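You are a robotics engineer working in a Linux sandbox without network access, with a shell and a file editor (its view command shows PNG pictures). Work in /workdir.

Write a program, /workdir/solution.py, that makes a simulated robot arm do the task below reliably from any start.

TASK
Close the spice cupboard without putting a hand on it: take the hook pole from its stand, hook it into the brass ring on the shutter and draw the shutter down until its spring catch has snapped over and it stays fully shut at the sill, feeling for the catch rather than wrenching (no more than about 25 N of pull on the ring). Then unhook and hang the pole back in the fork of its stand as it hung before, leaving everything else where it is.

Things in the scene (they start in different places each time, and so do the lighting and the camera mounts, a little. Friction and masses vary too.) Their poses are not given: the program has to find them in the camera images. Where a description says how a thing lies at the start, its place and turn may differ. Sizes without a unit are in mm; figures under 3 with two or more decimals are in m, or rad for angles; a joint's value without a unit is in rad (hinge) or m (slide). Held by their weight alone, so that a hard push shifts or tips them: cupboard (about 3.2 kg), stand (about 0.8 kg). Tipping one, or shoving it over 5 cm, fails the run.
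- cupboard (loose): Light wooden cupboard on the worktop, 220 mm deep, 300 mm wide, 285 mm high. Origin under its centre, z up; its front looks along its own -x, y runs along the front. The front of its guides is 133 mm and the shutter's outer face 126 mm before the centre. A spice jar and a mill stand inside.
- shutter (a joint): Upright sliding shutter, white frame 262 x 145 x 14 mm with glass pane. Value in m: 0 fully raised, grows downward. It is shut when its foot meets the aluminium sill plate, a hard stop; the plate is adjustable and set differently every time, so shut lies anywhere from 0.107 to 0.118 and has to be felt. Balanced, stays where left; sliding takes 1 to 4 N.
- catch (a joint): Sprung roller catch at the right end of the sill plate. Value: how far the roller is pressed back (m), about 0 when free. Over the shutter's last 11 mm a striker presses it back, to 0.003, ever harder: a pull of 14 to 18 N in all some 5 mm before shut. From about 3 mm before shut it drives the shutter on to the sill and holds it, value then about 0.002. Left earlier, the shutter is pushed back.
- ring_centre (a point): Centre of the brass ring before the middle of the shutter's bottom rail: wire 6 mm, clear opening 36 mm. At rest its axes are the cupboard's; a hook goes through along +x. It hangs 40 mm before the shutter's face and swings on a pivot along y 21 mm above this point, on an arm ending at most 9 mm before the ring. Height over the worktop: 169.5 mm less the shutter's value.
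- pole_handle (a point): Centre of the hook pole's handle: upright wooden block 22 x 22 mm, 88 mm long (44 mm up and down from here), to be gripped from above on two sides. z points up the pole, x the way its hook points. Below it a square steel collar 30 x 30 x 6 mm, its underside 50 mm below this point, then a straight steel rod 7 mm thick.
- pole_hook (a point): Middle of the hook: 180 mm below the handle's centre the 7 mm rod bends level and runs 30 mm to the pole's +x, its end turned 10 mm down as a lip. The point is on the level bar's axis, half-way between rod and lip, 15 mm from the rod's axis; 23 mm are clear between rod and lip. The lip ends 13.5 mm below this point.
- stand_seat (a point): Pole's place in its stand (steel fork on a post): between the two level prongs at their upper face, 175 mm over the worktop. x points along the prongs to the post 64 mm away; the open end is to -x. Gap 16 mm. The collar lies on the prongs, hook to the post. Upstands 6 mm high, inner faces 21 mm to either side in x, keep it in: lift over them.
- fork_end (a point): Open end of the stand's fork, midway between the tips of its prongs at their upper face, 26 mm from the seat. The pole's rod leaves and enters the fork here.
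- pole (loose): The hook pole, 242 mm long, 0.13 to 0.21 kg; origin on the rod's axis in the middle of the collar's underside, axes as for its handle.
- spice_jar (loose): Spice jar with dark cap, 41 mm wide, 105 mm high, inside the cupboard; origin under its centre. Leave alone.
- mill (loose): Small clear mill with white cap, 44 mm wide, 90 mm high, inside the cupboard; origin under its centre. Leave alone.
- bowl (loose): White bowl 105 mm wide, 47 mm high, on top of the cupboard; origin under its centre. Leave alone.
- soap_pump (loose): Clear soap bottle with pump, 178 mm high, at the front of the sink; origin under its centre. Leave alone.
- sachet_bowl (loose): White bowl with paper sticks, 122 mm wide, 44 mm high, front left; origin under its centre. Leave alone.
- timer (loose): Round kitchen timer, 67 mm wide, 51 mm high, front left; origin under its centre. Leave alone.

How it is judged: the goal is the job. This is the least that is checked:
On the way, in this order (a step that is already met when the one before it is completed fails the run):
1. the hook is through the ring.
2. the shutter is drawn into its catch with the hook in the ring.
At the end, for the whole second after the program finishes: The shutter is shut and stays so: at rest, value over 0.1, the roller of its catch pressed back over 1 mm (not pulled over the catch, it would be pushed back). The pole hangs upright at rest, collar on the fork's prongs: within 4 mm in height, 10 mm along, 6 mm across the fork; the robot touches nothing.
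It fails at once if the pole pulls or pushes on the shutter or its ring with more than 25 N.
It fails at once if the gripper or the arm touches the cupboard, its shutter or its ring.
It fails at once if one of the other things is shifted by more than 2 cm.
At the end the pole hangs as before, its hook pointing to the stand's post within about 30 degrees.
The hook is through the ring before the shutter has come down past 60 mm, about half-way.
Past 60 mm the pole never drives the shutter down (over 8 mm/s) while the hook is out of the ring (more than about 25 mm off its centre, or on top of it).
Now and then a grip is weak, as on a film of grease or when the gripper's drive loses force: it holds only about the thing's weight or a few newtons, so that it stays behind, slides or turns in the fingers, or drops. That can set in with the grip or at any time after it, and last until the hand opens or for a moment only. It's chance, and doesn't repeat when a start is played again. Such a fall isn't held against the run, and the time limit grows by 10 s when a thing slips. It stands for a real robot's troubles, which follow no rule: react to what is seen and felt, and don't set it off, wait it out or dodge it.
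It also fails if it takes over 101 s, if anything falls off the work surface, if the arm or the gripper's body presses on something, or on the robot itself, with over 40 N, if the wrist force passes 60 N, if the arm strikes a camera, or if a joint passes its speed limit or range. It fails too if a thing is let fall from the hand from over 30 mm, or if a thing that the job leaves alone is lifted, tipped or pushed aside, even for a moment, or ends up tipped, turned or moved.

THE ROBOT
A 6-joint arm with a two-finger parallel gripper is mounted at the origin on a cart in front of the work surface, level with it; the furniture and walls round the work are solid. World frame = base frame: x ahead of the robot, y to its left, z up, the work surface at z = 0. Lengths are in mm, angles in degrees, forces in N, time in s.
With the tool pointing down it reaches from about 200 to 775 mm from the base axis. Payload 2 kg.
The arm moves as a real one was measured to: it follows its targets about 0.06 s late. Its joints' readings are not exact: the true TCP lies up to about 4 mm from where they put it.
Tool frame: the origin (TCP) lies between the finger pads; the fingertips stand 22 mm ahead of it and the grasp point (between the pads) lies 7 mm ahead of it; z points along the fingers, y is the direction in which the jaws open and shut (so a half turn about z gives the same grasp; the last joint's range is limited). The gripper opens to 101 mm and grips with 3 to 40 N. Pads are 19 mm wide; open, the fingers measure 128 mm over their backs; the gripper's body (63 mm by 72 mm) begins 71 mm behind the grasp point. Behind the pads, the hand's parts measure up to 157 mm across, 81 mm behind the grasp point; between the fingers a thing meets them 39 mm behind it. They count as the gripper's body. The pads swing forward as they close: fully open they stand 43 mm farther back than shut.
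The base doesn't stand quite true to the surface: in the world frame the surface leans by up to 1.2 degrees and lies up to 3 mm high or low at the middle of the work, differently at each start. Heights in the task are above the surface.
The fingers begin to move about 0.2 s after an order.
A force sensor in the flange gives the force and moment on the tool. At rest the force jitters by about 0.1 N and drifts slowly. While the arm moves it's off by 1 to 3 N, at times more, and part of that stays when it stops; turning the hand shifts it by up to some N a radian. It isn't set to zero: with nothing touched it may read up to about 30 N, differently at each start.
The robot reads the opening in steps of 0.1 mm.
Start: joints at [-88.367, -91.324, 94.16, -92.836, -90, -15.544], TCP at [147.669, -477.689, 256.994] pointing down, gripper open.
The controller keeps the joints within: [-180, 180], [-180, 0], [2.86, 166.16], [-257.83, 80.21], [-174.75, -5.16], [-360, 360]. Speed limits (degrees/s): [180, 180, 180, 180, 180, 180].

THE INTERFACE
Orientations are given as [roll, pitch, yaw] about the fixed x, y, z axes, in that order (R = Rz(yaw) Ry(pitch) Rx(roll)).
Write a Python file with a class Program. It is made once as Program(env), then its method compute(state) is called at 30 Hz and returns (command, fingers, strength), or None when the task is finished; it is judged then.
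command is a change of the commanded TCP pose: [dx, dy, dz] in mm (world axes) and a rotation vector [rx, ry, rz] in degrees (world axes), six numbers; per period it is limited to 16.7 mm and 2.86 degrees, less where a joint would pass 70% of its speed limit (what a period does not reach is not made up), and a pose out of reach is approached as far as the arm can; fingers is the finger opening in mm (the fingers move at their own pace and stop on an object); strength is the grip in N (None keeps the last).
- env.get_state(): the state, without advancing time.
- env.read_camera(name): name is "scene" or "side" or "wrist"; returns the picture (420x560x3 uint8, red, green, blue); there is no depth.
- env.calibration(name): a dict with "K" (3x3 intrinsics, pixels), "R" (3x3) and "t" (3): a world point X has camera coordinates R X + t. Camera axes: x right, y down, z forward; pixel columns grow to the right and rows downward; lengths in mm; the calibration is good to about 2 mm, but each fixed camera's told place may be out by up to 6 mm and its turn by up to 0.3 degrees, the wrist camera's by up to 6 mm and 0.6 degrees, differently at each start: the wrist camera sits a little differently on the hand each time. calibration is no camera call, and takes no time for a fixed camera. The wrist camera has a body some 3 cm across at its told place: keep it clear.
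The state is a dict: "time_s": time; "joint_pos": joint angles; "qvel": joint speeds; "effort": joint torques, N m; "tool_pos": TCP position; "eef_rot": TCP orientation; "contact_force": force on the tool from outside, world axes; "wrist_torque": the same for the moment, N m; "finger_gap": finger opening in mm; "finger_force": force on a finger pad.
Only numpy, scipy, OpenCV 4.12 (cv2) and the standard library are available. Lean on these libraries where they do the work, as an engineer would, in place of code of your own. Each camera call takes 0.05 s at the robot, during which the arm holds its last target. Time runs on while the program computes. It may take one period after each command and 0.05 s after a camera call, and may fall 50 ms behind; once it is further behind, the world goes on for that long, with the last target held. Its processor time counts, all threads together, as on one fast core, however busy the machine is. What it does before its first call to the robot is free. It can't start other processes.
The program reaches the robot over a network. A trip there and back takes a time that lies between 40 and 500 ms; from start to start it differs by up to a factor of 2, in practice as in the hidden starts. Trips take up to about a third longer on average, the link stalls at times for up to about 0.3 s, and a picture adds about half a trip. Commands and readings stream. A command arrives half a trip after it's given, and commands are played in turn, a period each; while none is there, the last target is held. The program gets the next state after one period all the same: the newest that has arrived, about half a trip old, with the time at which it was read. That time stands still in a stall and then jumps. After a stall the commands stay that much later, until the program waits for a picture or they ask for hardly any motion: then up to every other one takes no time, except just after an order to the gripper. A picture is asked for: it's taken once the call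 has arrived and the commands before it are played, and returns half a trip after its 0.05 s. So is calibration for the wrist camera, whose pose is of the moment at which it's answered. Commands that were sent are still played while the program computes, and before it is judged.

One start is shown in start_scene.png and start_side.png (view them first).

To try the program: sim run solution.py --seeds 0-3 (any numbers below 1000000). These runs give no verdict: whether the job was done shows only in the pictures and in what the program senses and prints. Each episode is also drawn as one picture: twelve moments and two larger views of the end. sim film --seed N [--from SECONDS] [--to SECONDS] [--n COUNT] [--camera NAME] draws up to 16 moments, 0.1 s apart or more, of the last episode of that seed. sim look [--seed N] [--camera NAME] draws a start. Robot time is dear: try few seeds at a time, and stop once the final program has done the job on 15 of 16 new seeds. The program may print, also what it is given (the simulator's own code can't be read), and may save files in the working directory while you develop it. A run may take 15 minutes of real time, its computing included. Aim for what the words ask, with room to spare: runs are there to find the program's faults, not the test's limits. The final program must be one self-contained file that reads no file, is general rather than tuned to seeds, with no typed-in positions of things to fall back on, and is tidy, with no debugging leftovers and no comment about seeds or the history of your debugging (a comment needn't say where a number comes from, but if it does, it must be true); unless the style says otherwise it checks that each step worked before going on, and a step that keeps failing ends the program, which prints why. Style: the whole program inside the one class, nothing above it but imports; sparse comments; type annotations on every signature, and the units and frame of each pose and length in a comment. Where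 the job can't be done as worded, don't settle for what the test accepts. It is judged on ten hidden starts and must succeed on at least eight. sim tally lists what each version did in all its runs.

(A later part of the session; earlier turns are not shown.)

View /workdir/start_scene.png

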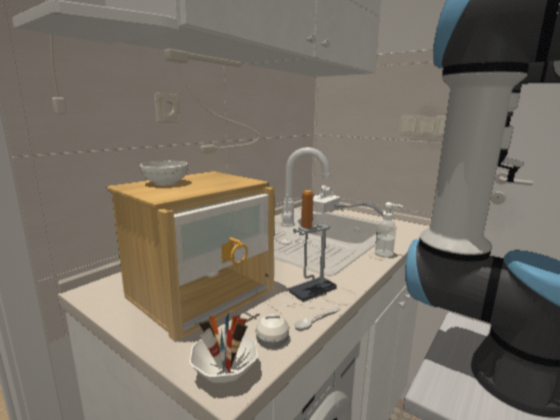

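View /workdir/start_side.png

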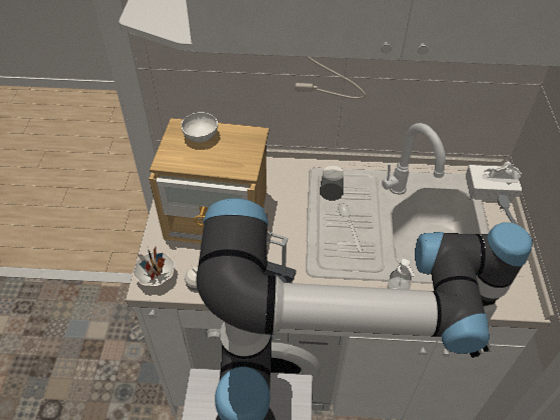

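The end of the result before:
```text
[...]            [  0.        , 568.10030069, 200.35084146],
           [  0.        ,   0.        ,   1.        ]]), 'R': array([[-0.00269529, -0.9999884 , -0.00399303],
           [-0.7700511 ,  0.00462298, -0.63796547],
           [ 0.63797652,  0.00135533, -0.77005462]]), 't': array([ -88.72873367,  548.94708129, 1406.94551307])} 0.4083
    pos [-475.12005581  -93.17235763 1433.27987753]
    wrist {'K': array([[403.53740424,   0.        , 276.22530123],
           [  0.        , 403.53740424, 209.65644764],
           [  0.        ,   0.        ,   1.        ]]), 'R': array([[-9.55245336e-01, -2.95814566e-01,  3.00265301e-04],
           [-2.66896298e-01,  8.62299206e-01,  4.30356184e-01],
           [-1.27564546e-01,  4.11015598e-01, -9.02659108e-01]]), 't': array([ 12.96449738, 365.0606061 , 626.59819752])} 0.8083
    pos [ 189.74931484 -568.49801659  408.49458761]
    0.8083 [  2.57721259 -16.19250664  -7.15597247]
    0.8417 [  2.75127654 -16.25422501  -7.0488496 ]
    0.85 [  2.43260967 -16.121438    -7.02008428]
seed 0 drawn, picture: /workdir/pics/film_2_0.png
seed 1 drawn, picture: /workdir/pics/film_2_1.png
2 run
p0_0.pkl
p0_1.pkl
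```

```bash
cd /workdir; cat > u.py <<'E'
import numpy as np, cv2, pickle
from scipy.spatial.transform import Rotation as Rot
def ray(cal,uv):
    R,t,K=cal['R'],cal['t'],cal['K']
    d=R.T@np.linalg.solve(K,[uv[0],uv[1],1.]); return -R.T@t,d/np.linalg.norm(d)
def onz(cal,uv,z):
    o,d=ray(cal,uv); return o+d*(z-o[2])/d[2]
def tri(obs):
    A=np.zeros((3,3));b=np.zeros(3)
    for cal,uv in obs:
        o,d=ray(cal,uv);M=np.eye(3)-np.outer(d,d);A+=M;b+=M@o
    return np.linalg.solve(A,b)
def proj(cal,X):
    p=(np.asarray(X,float)@cal['R'].T+cal['t'])@cal['K'].T; return p[...,:2]/p[...,2:]
def up(im,k=2): return cv2.resize(im[...,::-1],None,fx=k,fy=k,interpolation=cv2.INTER_CUBIC)
E
python3 -c "
from u import *
d=pickle.load(open('d/p0_0.pkl','rb'))
print(d['scene'][1]['t'])
cv2.imwrite('m.png',np.vstack([up(d['scene'][0]),up(d['side'][0])]))
"
```

View /workdir/m.png

```text
[404.60320169 269.17939732 569.55762825]
```

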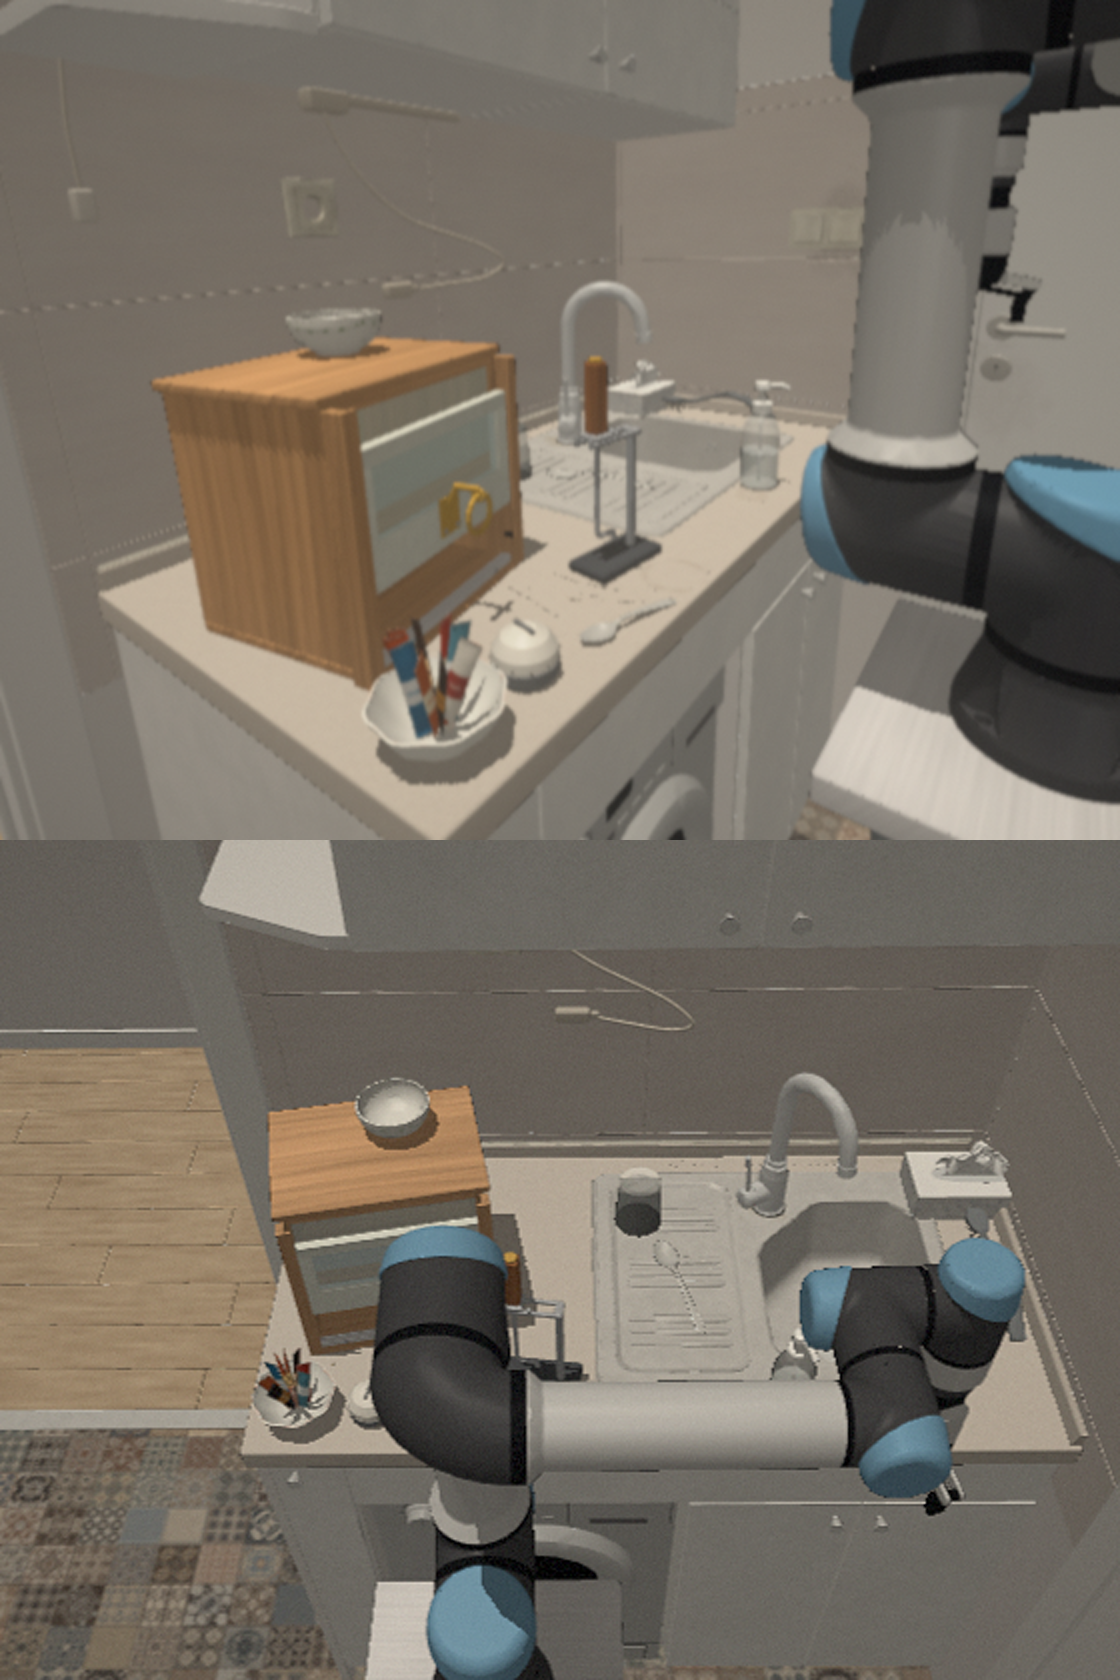

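```bash
cd /workdir; python3 -c "
from u import *
np.set_printoptions(precision=0,suppress=True)
d=pickle.load(open('d/p0_0.pkl','rb'))
A=d['scene'][1];B=d['side'][1]
def T(a,b): return tri([(A,np.array(a)/2),(B,(np.array(b)-[0,840])/2)])
print('knob',T((597,55),(729,923)),T((627,62),(801,921)))
print('cab corner',T((322,12),(347,936)))
print('handle top',T((596,358),(511,1255)))
print('post top',T((632,430),(560,1305)))
print('tap',T((605,283),(805,1075)))
print('cup',T((153,384),(269,1113)),T((497,346),(487,1190)),T((290,403),(272,1222)))
print('soap',onz(A,(380,243),0), 'timer',onz(A,(263,330),15),'sachet',onz(A,(218,360),30))
print('bowl',T((333,317),(393,1103)))
print('corner',onz(A,(218,420),0),onz(A,(50,298),0))
print('base',[onz(A,np.array(p)/2,10) for p in [(570,562),(600,578),(661,546)]])
"
```

```text
knob [ 632. -288.  657.] [ 631. -370.  659.]
cab corner [656. 159. 633.]
handle top [462. -20. 275.]
post top [454. -82. 175.]
tap [ 736. -440.  324.]
cup [734. 343. 289.] [577.  18. 284.] [533. 312. 283.]
soap [ 398. -398.    0.] timer [411. 186.  15.] sachet [409. 306.  30.]
bowl [705. 153. 330.]
corner [346. 368.   0.] [944. 370.   0.]
base [array([497.,  -5.,  10.]), array([443.,   7.,  10.]), array([ 422., -107.,   10.])]
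```

```bash
cd /workdir; cat > probe1.py <<'E'
import numpy as np, cv2, pickle, time, os
from scipy.spatial.transform import Rotation as Rot
class Program:
    def __init__(s, env):
        s.env=env; s.st=env.get_state(); s.p=np.array(s.st['tool_pos']); s.yaw=s.st['eef_rot'][2]; s.gap=101; s.g=s.run(); s.shots=[]
    def compute(s,st):
        s.st=st
        c=next(s.g,None)
        return None if c is None else (c,s.gap,40)
    def move(s,p,yaw,v=300,w=70):
        p=np.array(p,float);d=p-s.p;a=yaw-s.yaw
        n=int(30*max(1.5*np.linalg.norm(d)/v,1.5*abs(a)/w,0.4))
        t=np.linspace(0,1,n+1);u=np.diff(t*t*(3-2*t))
        for k in u: yield [*(d*k),0,0,a*k]
        s.p=p;s.yaw=yaw
        for i in range(8): yield [0]*6
    def shot(s,c='wrist'):
        im=s.env.read_camera(c);st=s.env.get_state();cal=s.env.calibration(c)
        s.shots.append((c,im,cal,st));print(c,st['time_s'],np.round(st['tool_pos']-s.p,2),np.round(st['eef_rot'],2),np.round(st['contact_force'],1),np.round(st['joint_pos']))
    def run(s):
        s.shot('scene');s.shot('side')
        yield from s.move([300,-300,400],0)
        yield from s.move([400,-60,400],90); s.shot()
        yield from s.move([400,-60,340],135); s.shot()
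        yield from s.move([400,-40,340],180); s.shot()
        yield from s.move([400,60,420],180); s.shot()
        yield from s.move([400,160,330],180); s.shot(); s.shot('scene');s.shot('side')
        k=len([f for f in os.listdir('/workdir/d') if f.startswith('p1')])
        pickle.dump(s.shots,open(f'/workdir/d/p1_{k}.pkl','wb'))
E
sim run probe1.py --seeds 0; sim run probe1.py --seeds 2;python3 -c "
from u import *
for k in (0,1):
  S=pickle.load(open(f'd/p1_{k}.pkl','rb'))
  ims=[s[1][...,::-1] for s in S]
  cv2.imwrite(f'm{k}.png',np.vstack([np.hstack(ims[i:i+3]) for i in (0,3,6)]))
"
```

View /workdir/m0.png

View /workdir/m1.png

```text
seed 0: ran (11.69 s)
  peaks (forces smoothed over 0.04 s; joint_speed as a share of its limit): {'wrist_N': 1.88, 'joint_speed': 0.4}
  printed:
    scene 0.1333 [-0.01 -0.01  0.02] [180.     0.   -72.83] [  8.6  16.7 -28.2] [-88. -91.  94. -93. -90. -16.]
    side 0.3667 [ 0.02 -0.02  0.01] [-180.     -0.    -72.82] [  8.8  16.6 -28.6] [-88. -91.  94. -93. -90. -16.]
    wrist 4.55 [ 0.03 -0.01  0.02] [180.  -0.  90.] [  2.1  -2.6 -28.6] [ -28. -102.   82.  -70.  -90. -118.]
    wrist 6.0417 [ 0.03 -0.01  0.  ] [180.   0. 135.] [ 10.2  -3.3 -28.3] [ -28. -104.   93.  -79.  -90. -163.]
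    wrist 7.5333 [ 0.02 -0.02  0.02] [-180.    0.  180.] [ 16.3   1.7 -29.1] [ -25. -104.   93.  -79.  -90. -205.]
    wrist 8.6917 [0.01 0.   0.03] [-180.    0. -180.] [ 15.8   2.  -28.7] [ -11. -101.   78.  -67.  -90. -191.]
    wrist 9.9167 [ 0.01 -0.02  0.02] [-180.    0.  180.] [ 15.9   1.3 -28.2] [   4. -101.   92.  -81.  -90. -176.]
    scene 10.1667 [ 0.02 -0.02  0.03] [180.   0. 180.] [ 15.5   1.2 -28.1] [   4. -101.   92.  -81.  -90. -176.]
    side 10.3417 [ 0.02 -0.    0.02] [180.   0. 180.] [ 16.    1.2 -28.3] [   4. -101.   92.  -81.  -90. -176.]
seed 0 drawn, picture: /workdir/pics/film_3_0.png
1 run
seed 2: ran (11.72 s)
  peaks (forces smoothed over 0.04 s; joint_speed as a share of its limit): {'wrist_N': 2.08, 'joint_speed': 0.4}
  printed:
    scene 0.2333 [ 0.01 -0.01  0.02] [-180.     -0.    -72.82] [ -0.8  -6.1 -24.6] [-88. -91.  94. -93. -90. -16.]
    side 0.3917 [-0.04 -0.   -0.  ] [180.     0.   -72.83] [ -0.5  -6.1 -24.2] [-88. -91.  94. -93. -90. -16.]
    wrist 4.55 [-0.01 -0.01  0.04] [180.   0.  90.] [ -4.1  -3.6 -24.1] [ -28. -102.   82.  -70.  -90. -118.]
    wrist 6.0417 [-0.02 -0.01  0.01] [-180.   -0.  135.] [ -5.1  -5.  -24.1] [ -28. -104.   93.  -79.  -90. -163.]
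    wrist 7.5167 [ 0.   -0.    0.01] [ 180.    0. -180.] [ -5.3  -7.2 -24.5] [ -25. -104.   93.  -79.  -90. -205.]
    wrist 8.7083 [-0.01 -0.02 -0.01] [-180.   -0. -180.] [ -4.3  -7.6 -24.9] [ -11. -101.   78.  -67.  -90. -191.]
    wrist 9.9333 [-0.01 -0.02  0.03] [-180.    0.  180.] [ -4.5  -7.2 -24.2] [   4. -101.   92.  -81.  -90. -176.]
    scene 10.1833 [-0.01 -0.01  0.02] [-180.   -0.  180.] [ -4.8  -7.5 -23.9] [   4. -101.   92.  -81.  -90. -176.]
    side 10.3917 [-0.   -0.02  0.  ] [-180.   -0.  180.] [ -4.5  -6.8 -23.9] [   4. -101.   92.  -81.  -90. -176.]
seed 2 drawn, picture: /workdir/pics/film_4_2.png
1 run
```

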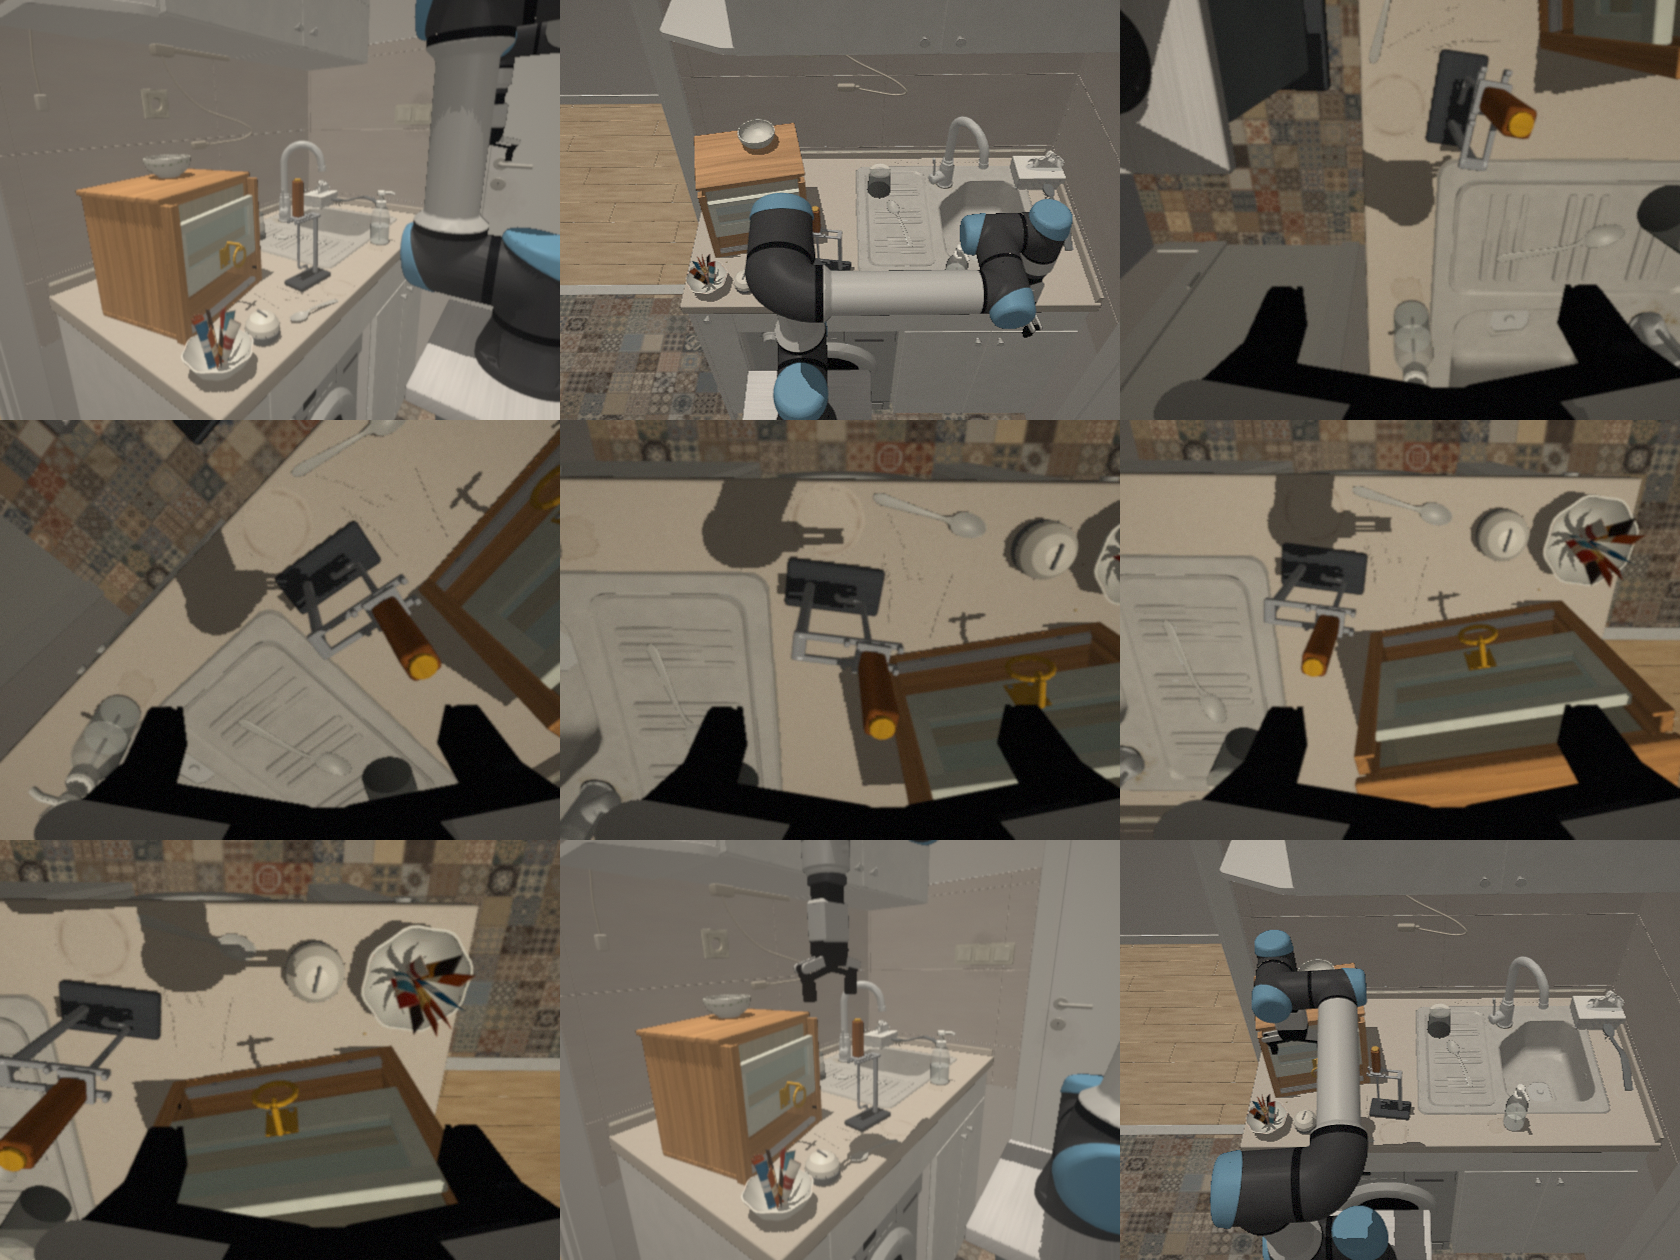

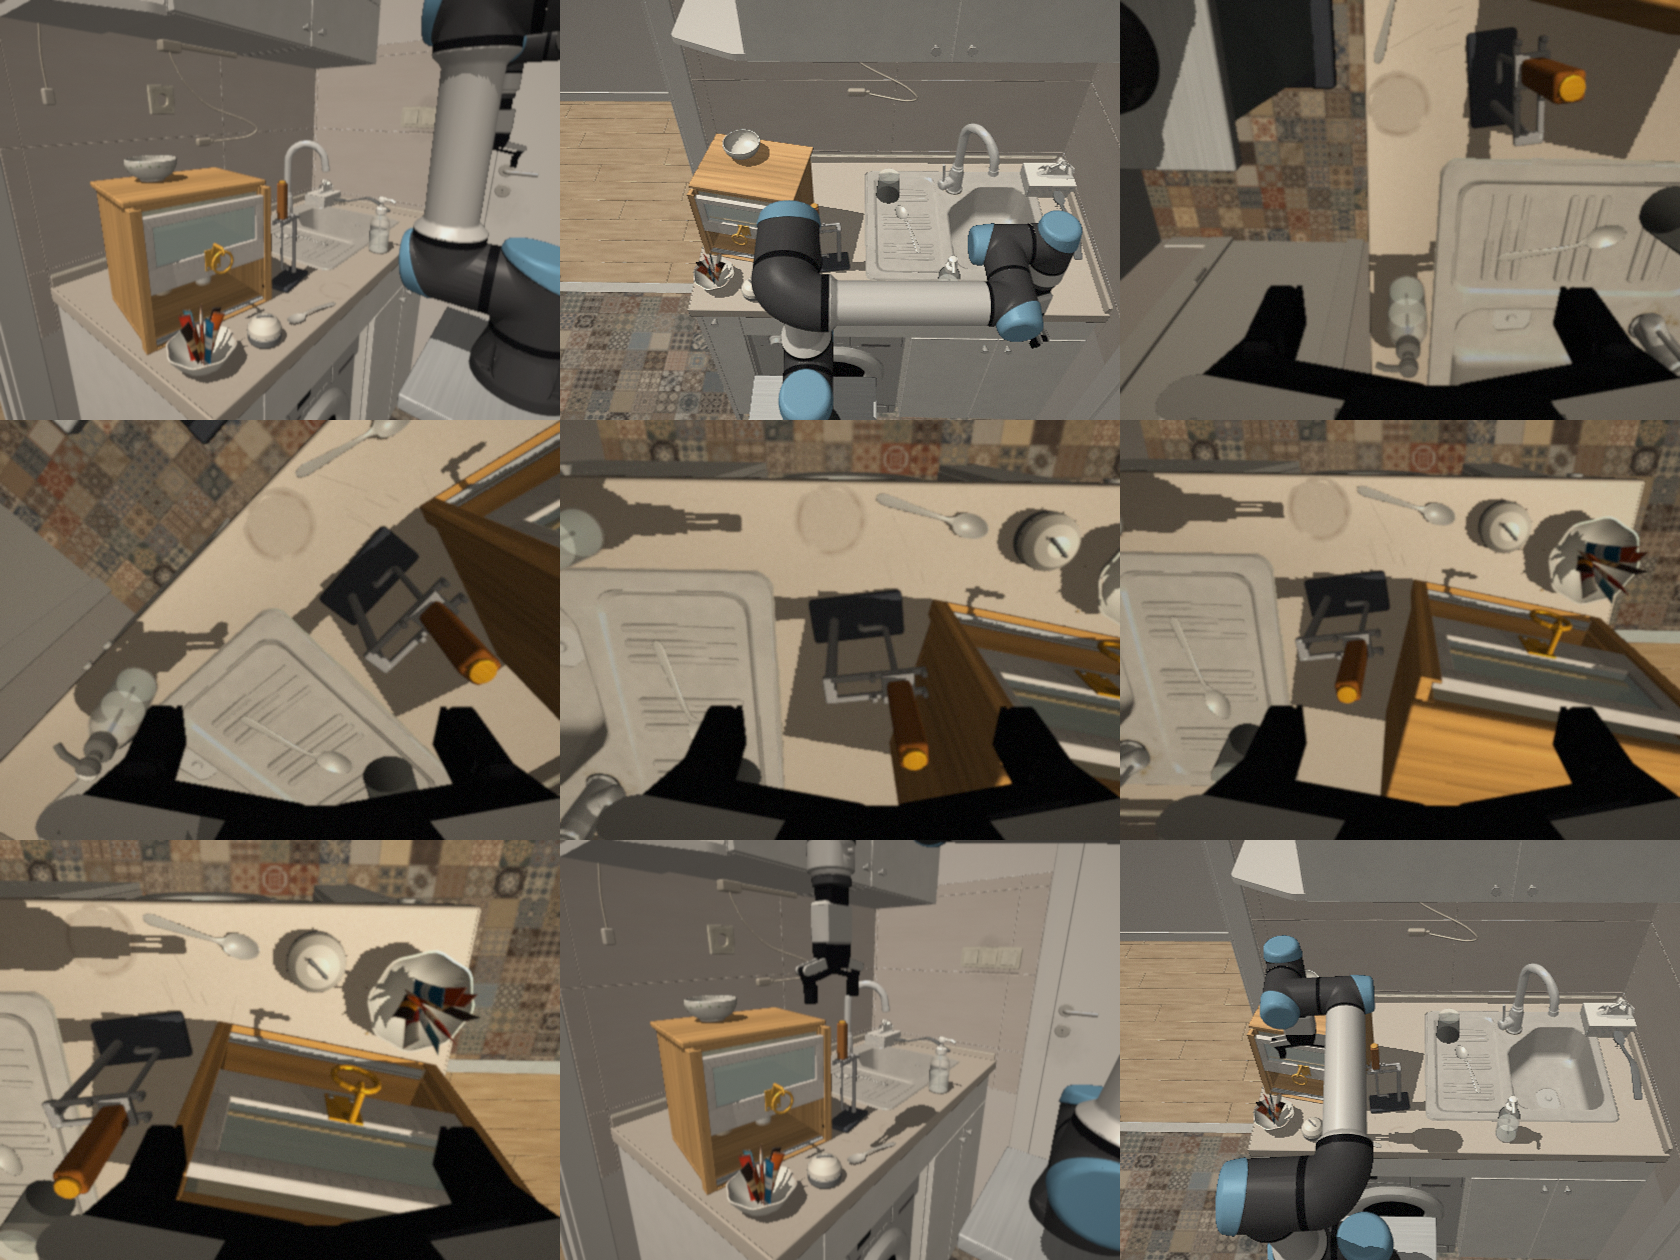

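```bash
cd /workdir; python3 -c "
from u import *
S0=pickle.load(open('d/p1_0.pkl','rb'));S1=pickle.load(open('d/p1_1.pkl','rb'))
def crop(im,x,y,w=200,k=4): 
  c=im[y:y+w,x:x+w].astype(float)/255; return up((c**0.7*255).astype(np.uint8),k)
cv2.imwrite('m.png',np.vstack([np.hstack([crop(S0[3][1],260,80),crop(S1[3][1],310,90)]),np.hstack([crop(S0[6][1],180,160),crop(S1[6][1],260,160)])]))
for S in (S0,S1):
  im=S[2][1].max(2)<25
  for r in (288,292,300,330,360): print(r,np.flatnonzero(np.diff(im[r].astype(int))))
  print(S[2][2]['t'])
"
```

View /workdir/m.png

```text
288 [151 171 177 181 445 452 453 477]
292 [147 181 444 481]
300 [143 182 442 487]
330 [129 184 442 511]
360 [104 176 457 546]
[-386.81535212 -202.10330956  514.49720275]
288 [149 173 176 180 441 444]
292 [146 181 440 474]
300 [143 182 438 480]
330 [128 182 436 502]
360 [ 99 174 451 536]
[-386.79418584 -202.12284024  514.50871599]
```

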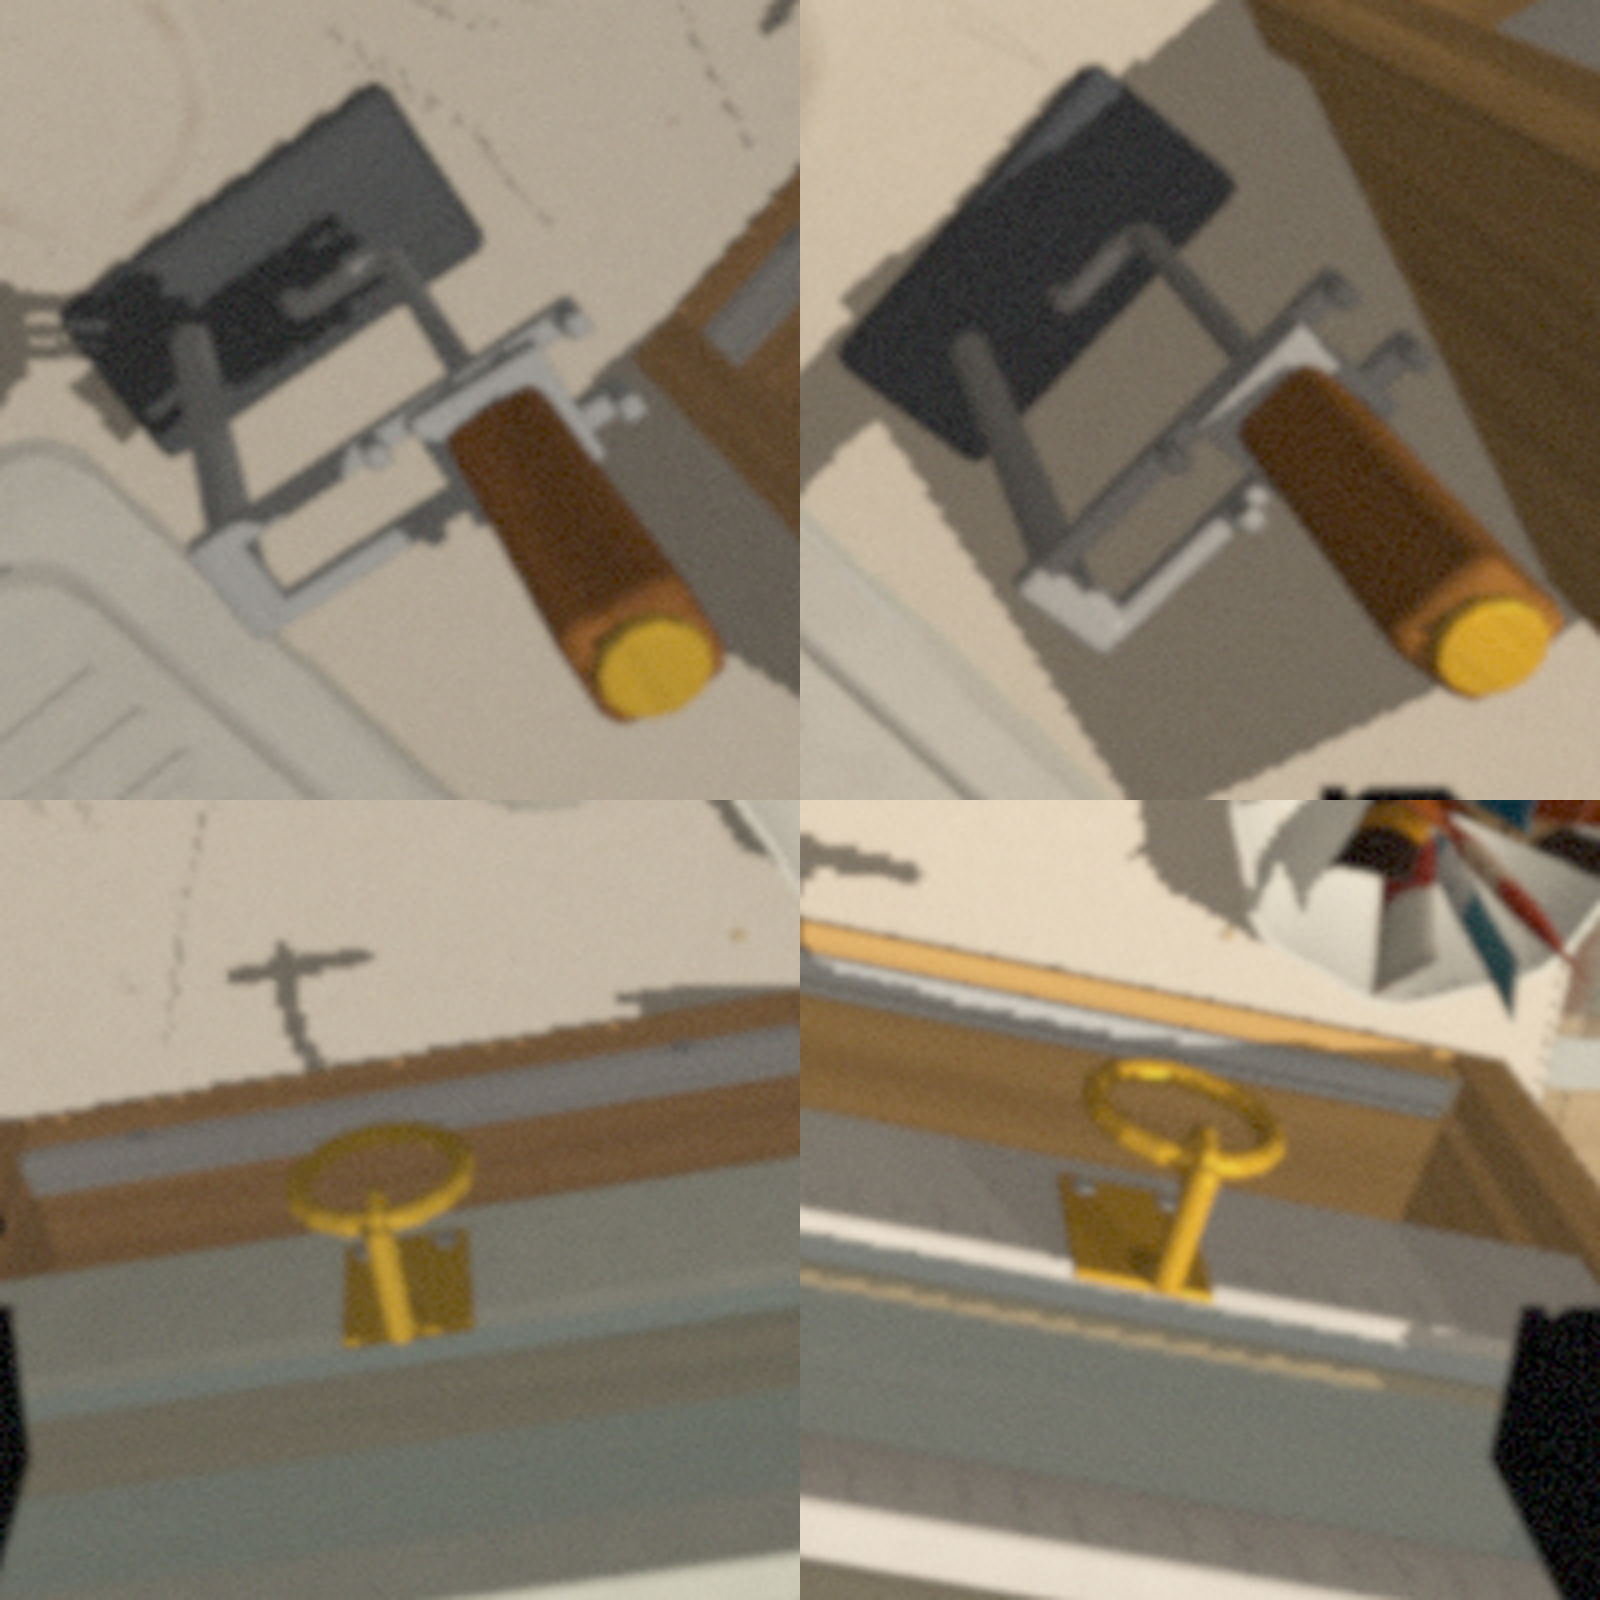

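```bash
cd /workdir; mkdir -p L; time (for s in $(seq 0 47); do f=$(sim look --seed $s --camera wrist | awk '{print $2}'); mv $f L/w_$s.png; done); for s in $(seq 0 23); do f=$(sim look --seed $s --camera scene | awk '{print $2}'); mv $f L/s_$s.png; done
python3 -c "
from u import *
ims=[cv2.imread(f'L/s_{i}.png')[130:370,70:410] for i in range(24)]
cv2.imwrite('m.png',np.vstack([np.hstack(ims[i:i+5]) for i in range(4,24,5)]))
S=pickle.load(open('d/p1_0.pkl','rb'))
mx=np.max([s[1] for s in S if s[0]=='wrist'],0)
cv2.imwrite('m0.png',up(mx[260:400,80:560],3))
"
```

View /workdir/m.png

View /workdir/m0.png

```text

real	1m52.622s
user	0m1.308s
sys	0m0.314s
```

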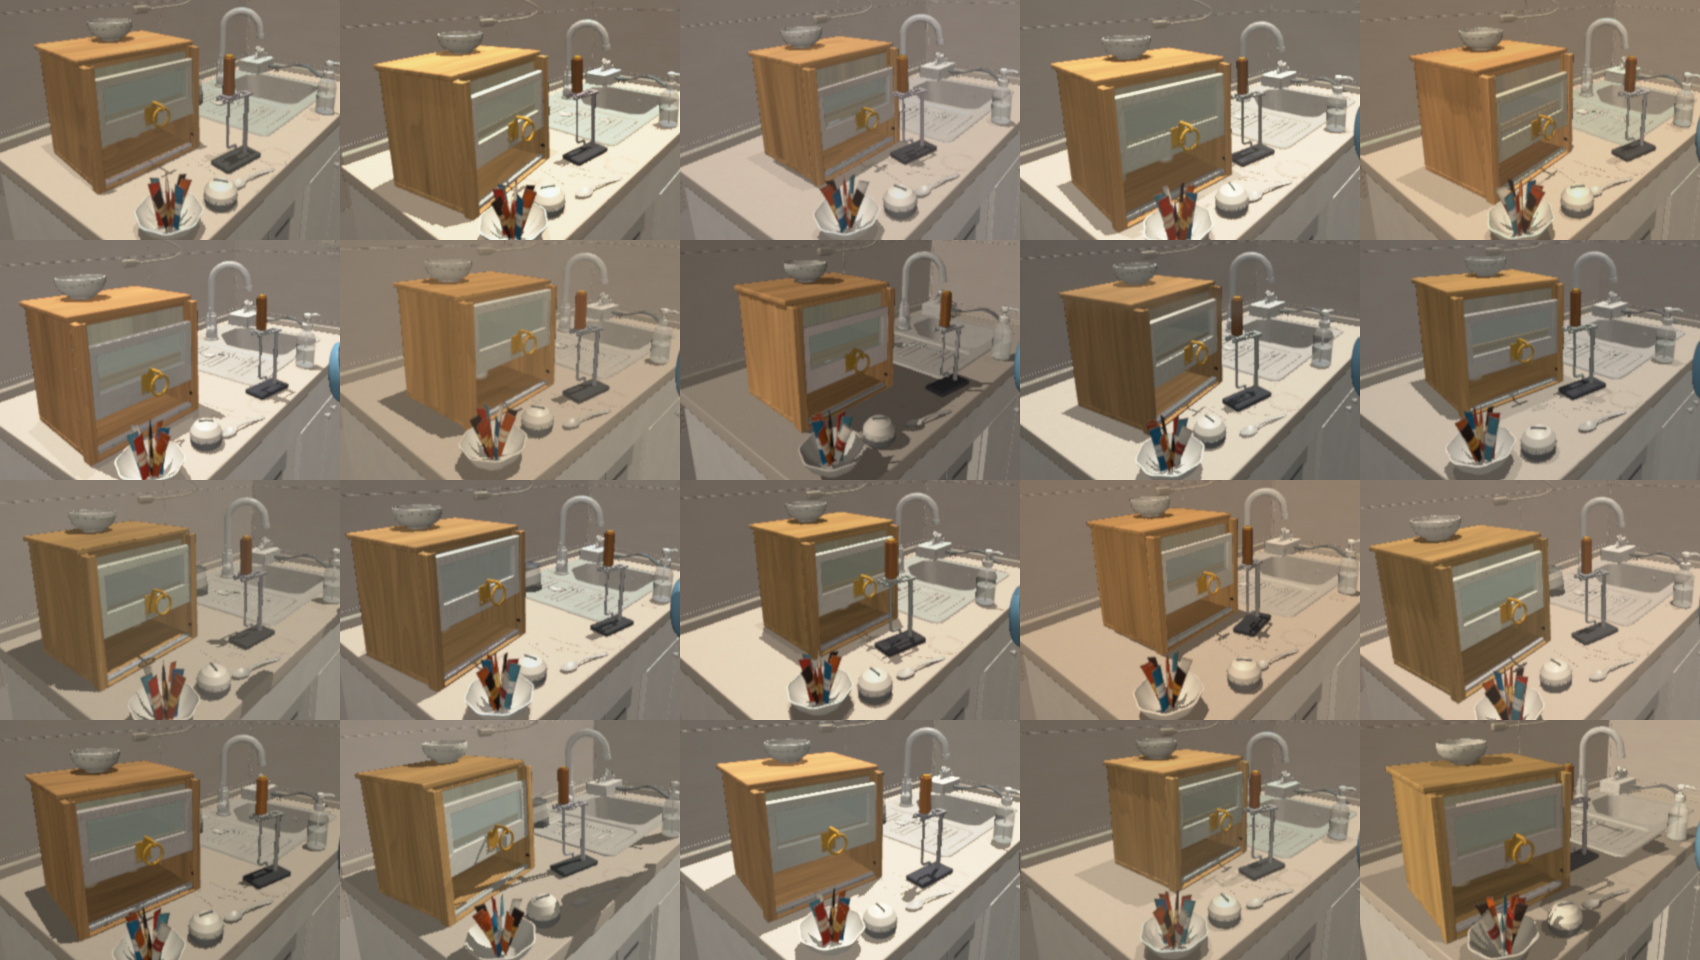

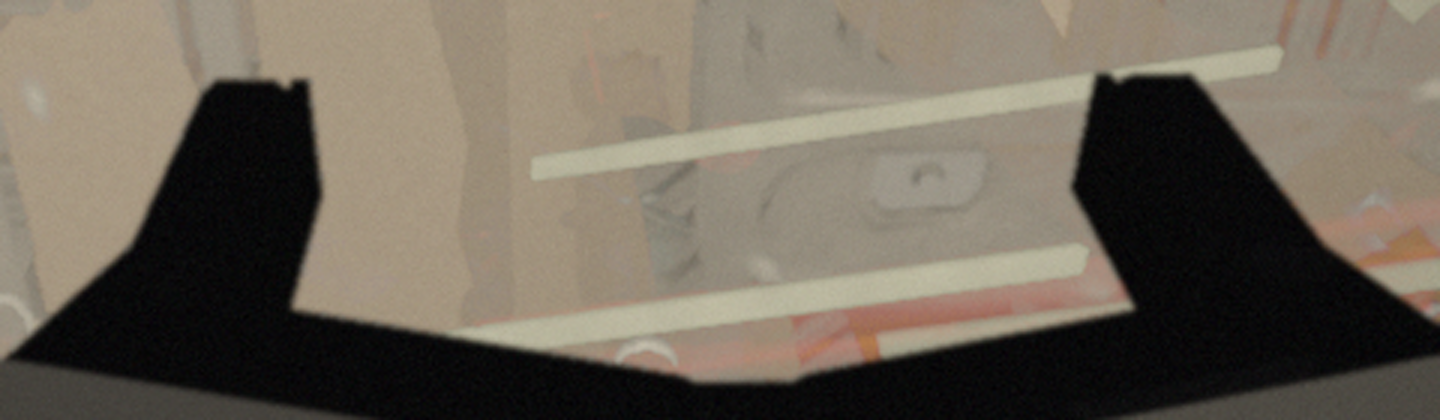

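```bash
cd /workdir; cat > fing.py <<'E'
from u import *
from scipy import ndimage as ndi
def marks(g):
    dark=ndi.binary_opening(g<22,iterations=2)
    lab,_=ndi.label(dark); dark=lab==np.bincount(lab[380:][dark[380:]]).argmax()
    cover=np.clip((32-g)/22,0,1)*ndi.binary_dilation(dark,iterations=2)
    out=[]
    for sgn,cols in ((1,slice(100,260)),(-1,slice(380,540))):
        top=np.flatnonzero(dark[:,cols].sum(1)>15)[0]
        c=np.flatnonzero(dark[top+18,cols])+cols.start
        e=c[-1] if sgn>0 else c[0]
        u=e+sgn*(cover[top+10:top+27,e-8:e+9].sum(1).mean()-8.5)
        m=e-sgn*22
        v=top+8.5-cover[top-8:top+9,m-5:m+6].sum(0).mean()
        out.append((u,v))
    return np.array(out)
if __name__=='__main__':
    np.set_printoptions(precision=2,suppress=True)
    A=[]
    for s in range(48):
        g=cv2.imread(f'L/w_{s}.png').max(2).astype(float)
        try: m=marks(g).ravel();A.append(m);print(s,m,m[2]-m[0],m[3]-m[1])
        except Exception as e: print(s,e)
    A=np.array(A);print(A.mean(0),np.median(A,0),A.std(0))
    for k in (0,1):
        S=pickle.load(open(f'd/p1_{k}.pkl','rb'))
        print(marks(np.max([s[1] for s in S if s[0]=='wrist'],0).max(2).astype(float)).ravel())
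    c,st=S[2][2],S[2][3]
    Rt=Rot.from_euler('xyz',st['eef_rot'],degrees=True).as_matrix()
    np.set_printoptions(precision=4)
    print(c['R']@Rt, Rt.T@(-c['R'].T@c['t']-st['tool_pos']))
E
python3 fing.py
```

```text
0 [182.51 288.   442.43 285.92] 259.9197860962567 -2.0743801652892557
1 [168.02 285.87 374.79 373.55] 206.76203208556151 87.67768595041326
2 [182.19 287.38 437.24 288.82] 255.05347593582889 1.433884297520649
3 [176.37 280.83 440.89 279.61] 264.5267379679144 -1.2231404958677672
4 [174.3  275.31 437.28 275.33] 262.9786096256684 0.0206611570247901
5 [183.22 264.65 439.02 265.27] 255.80213903743314 0.6157024793388359
6 [181.03 283.74 445.72 282.66] 264.69518716577545 -1.0826446280991604
7 [173.9  280.81 434.39 278.55] 260.4919786096257 -2.2685950413222713
8 [173.38 282.03 432.75 283.75] 259.36898395721926 1.7148760330578625
9 [264.23 386.64 459.89 305.4 ] 195.66310160427804 -81.23966942148758
10 [171.09 283.27 423.88 282.25] 252.7941176470588 -1.0165289256198662
11 [185.08 286.53 440.6  288.54] 255.5213903743316 2.0123966942148854
12 [174.56 277.1  439.73 277.87] 265.1631016042781 0.7685950413223281
13 [176.54 329.02 462.63 301.64] 286.0882352941177 -27.38016528925624
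14 [178.78 289.57 457.35 327.07] 278.5748663101605 37.5
15 [263.49 401.56 436.36 295.78] 172.87068546426838 -105.78099173553721
16 index 0 is out of bounds for axis 0 with size 0
17 [173.01 273.43 439.98 275.49] 266.9732620320856 2.066115702479351
18 [179.21 290.08 442.41 291.86] 263.2032085561498 1.7809917355371567
19 [266.16 369.21 428.84 282.62] 162.6818181818182 -86.59090909090912
20 index 431 is out of bounds for axis 0 with size 420
21 [178.09 275.43 440.11 275.  ] 262.01604278074865 -0.43388429752064894
22 [182.49 280.97 436.4  279.64] 253.91176470588232 -1.3264462809917745
23 [177.27 286.48 445.57 288.46] 268.3021390374331 1.9876033057851146
24 [167.58 264.54 424.36 263.54] 256.7780748663102 -1.004132231404924
25 [168.93 285.67 428.62 285.07] 259.6844919786096 -0.5991735537190266
26 [175.28 290.32 433.56 291.93] 258.283422459893 1.6033057851239505
27 [188.75 276.14 444.74 275.69] 255.99197860962568 -0.4504132231404583
28 [172.86 269.65 429.74 269.76] 256.88235294117646 0.10743801652893126
29 [179.34 290.07 440.19 286.62] 260.85561497326205 -3.4462809917355344
30 [180.67 285.   433.73 283.36] 253.05614973262033 -1.6322314049586453
31 [189.06 270.42 450.09 273.25] 261.02941176470586 2.8264462809917745
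32 [175.29 278.78 436.84 280.38] 261.54812834224595 1.6033057851239505
33 [178.11 263.71 437.44 265.34] 259.32887700534764 1.6322314049586453
34 [173.26 287.15 431.26 288.24] 258.0 1.090909090909065
35 [184.43 282.95 434.34 280.48] 249.91443850267382 -2.4710743801652484
36 [185.63 275.26 439.8  273.1 ] 254.17112299465242 -2.1652892561983776
37 [178.06 276.87 429.35 277.55] 251.28877005347596 0.681818181818187
38 [179.15 295.88 445.33 292.37] 266.18181818181813 -3.5123966942148854
39 [184.72 273.2  444.13 271.78] 259.40641711229944 -1.4173553719007828
40 [171.26 276.06 422.67 274.95] 251.4064171122995 -1.111570247933912
41 [174.67 275.81 443.39 276.49] 268.7192513368984 0.6776859504132062
42 index 423 is out of bounds for axis 0 with size 420
43 [177.17 267.64 439.01 269.54] 261.83689839572196 1.8925619834711256
44 [166.6  284.82 432.1  284.55] 265.5080213903743 -0.2727272727273089
45 [179.51 283.31 435.61 284.38] 256.09893048128345 1.0619834710744271
46 [172.53 282.19 438.56 268.56] 266.0267379679144 -13.623966942148797
47 [178.16 268.4  432.95 269.35] 254.78342245989305 0.9504132231405151
[183.24 288.04 437.02 283.81] [178.09 282.19 437.44 280.48] [22.38 28.33 12.53 17.67]
[182.62 288.24 442.26 286.5 ]
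[182.11 287.19 437.44 289.  ]
[[ 0.0005  1.     -0.0002]
 [-0.9027  0.0003 -0.4303]
 [-0.4303  0.0004  0.9027]] [  99.1734  -13.3773 -151.489 ]
```

```bash
cd /workdir; python3 -c "
from u import *
ims=[cv2.imread(f'L/w_{i}.png')[200:] for i in (1,9,13,14,15,16,19,20,42,46,3,4)]
cv2.imwrite('m.png',np.vstack([np.hstack(ims[i:i+3]) for i in range(0,12,3)]))
for i in ims: print(i[110,160],i[110,460])
"
```

View /workdir/m.png

```text
[ 7 11 11] [15 19 25]
[13 14 20] [18 18 18]
[18 18 20] [17 18 16]
[7 7 8] [17 18 24]
[23 23 29] [16 10 18]
[15 18 19] [23 27 28]
[34 40 49] [14 15 16]
[22 20 23] [11 14  6]
[22 23 27] [12 14 15]
[16 15 16] [6 9 6]
[ 6 10 11] [10 12 10]
[13 15 14] [21 18 21]
```

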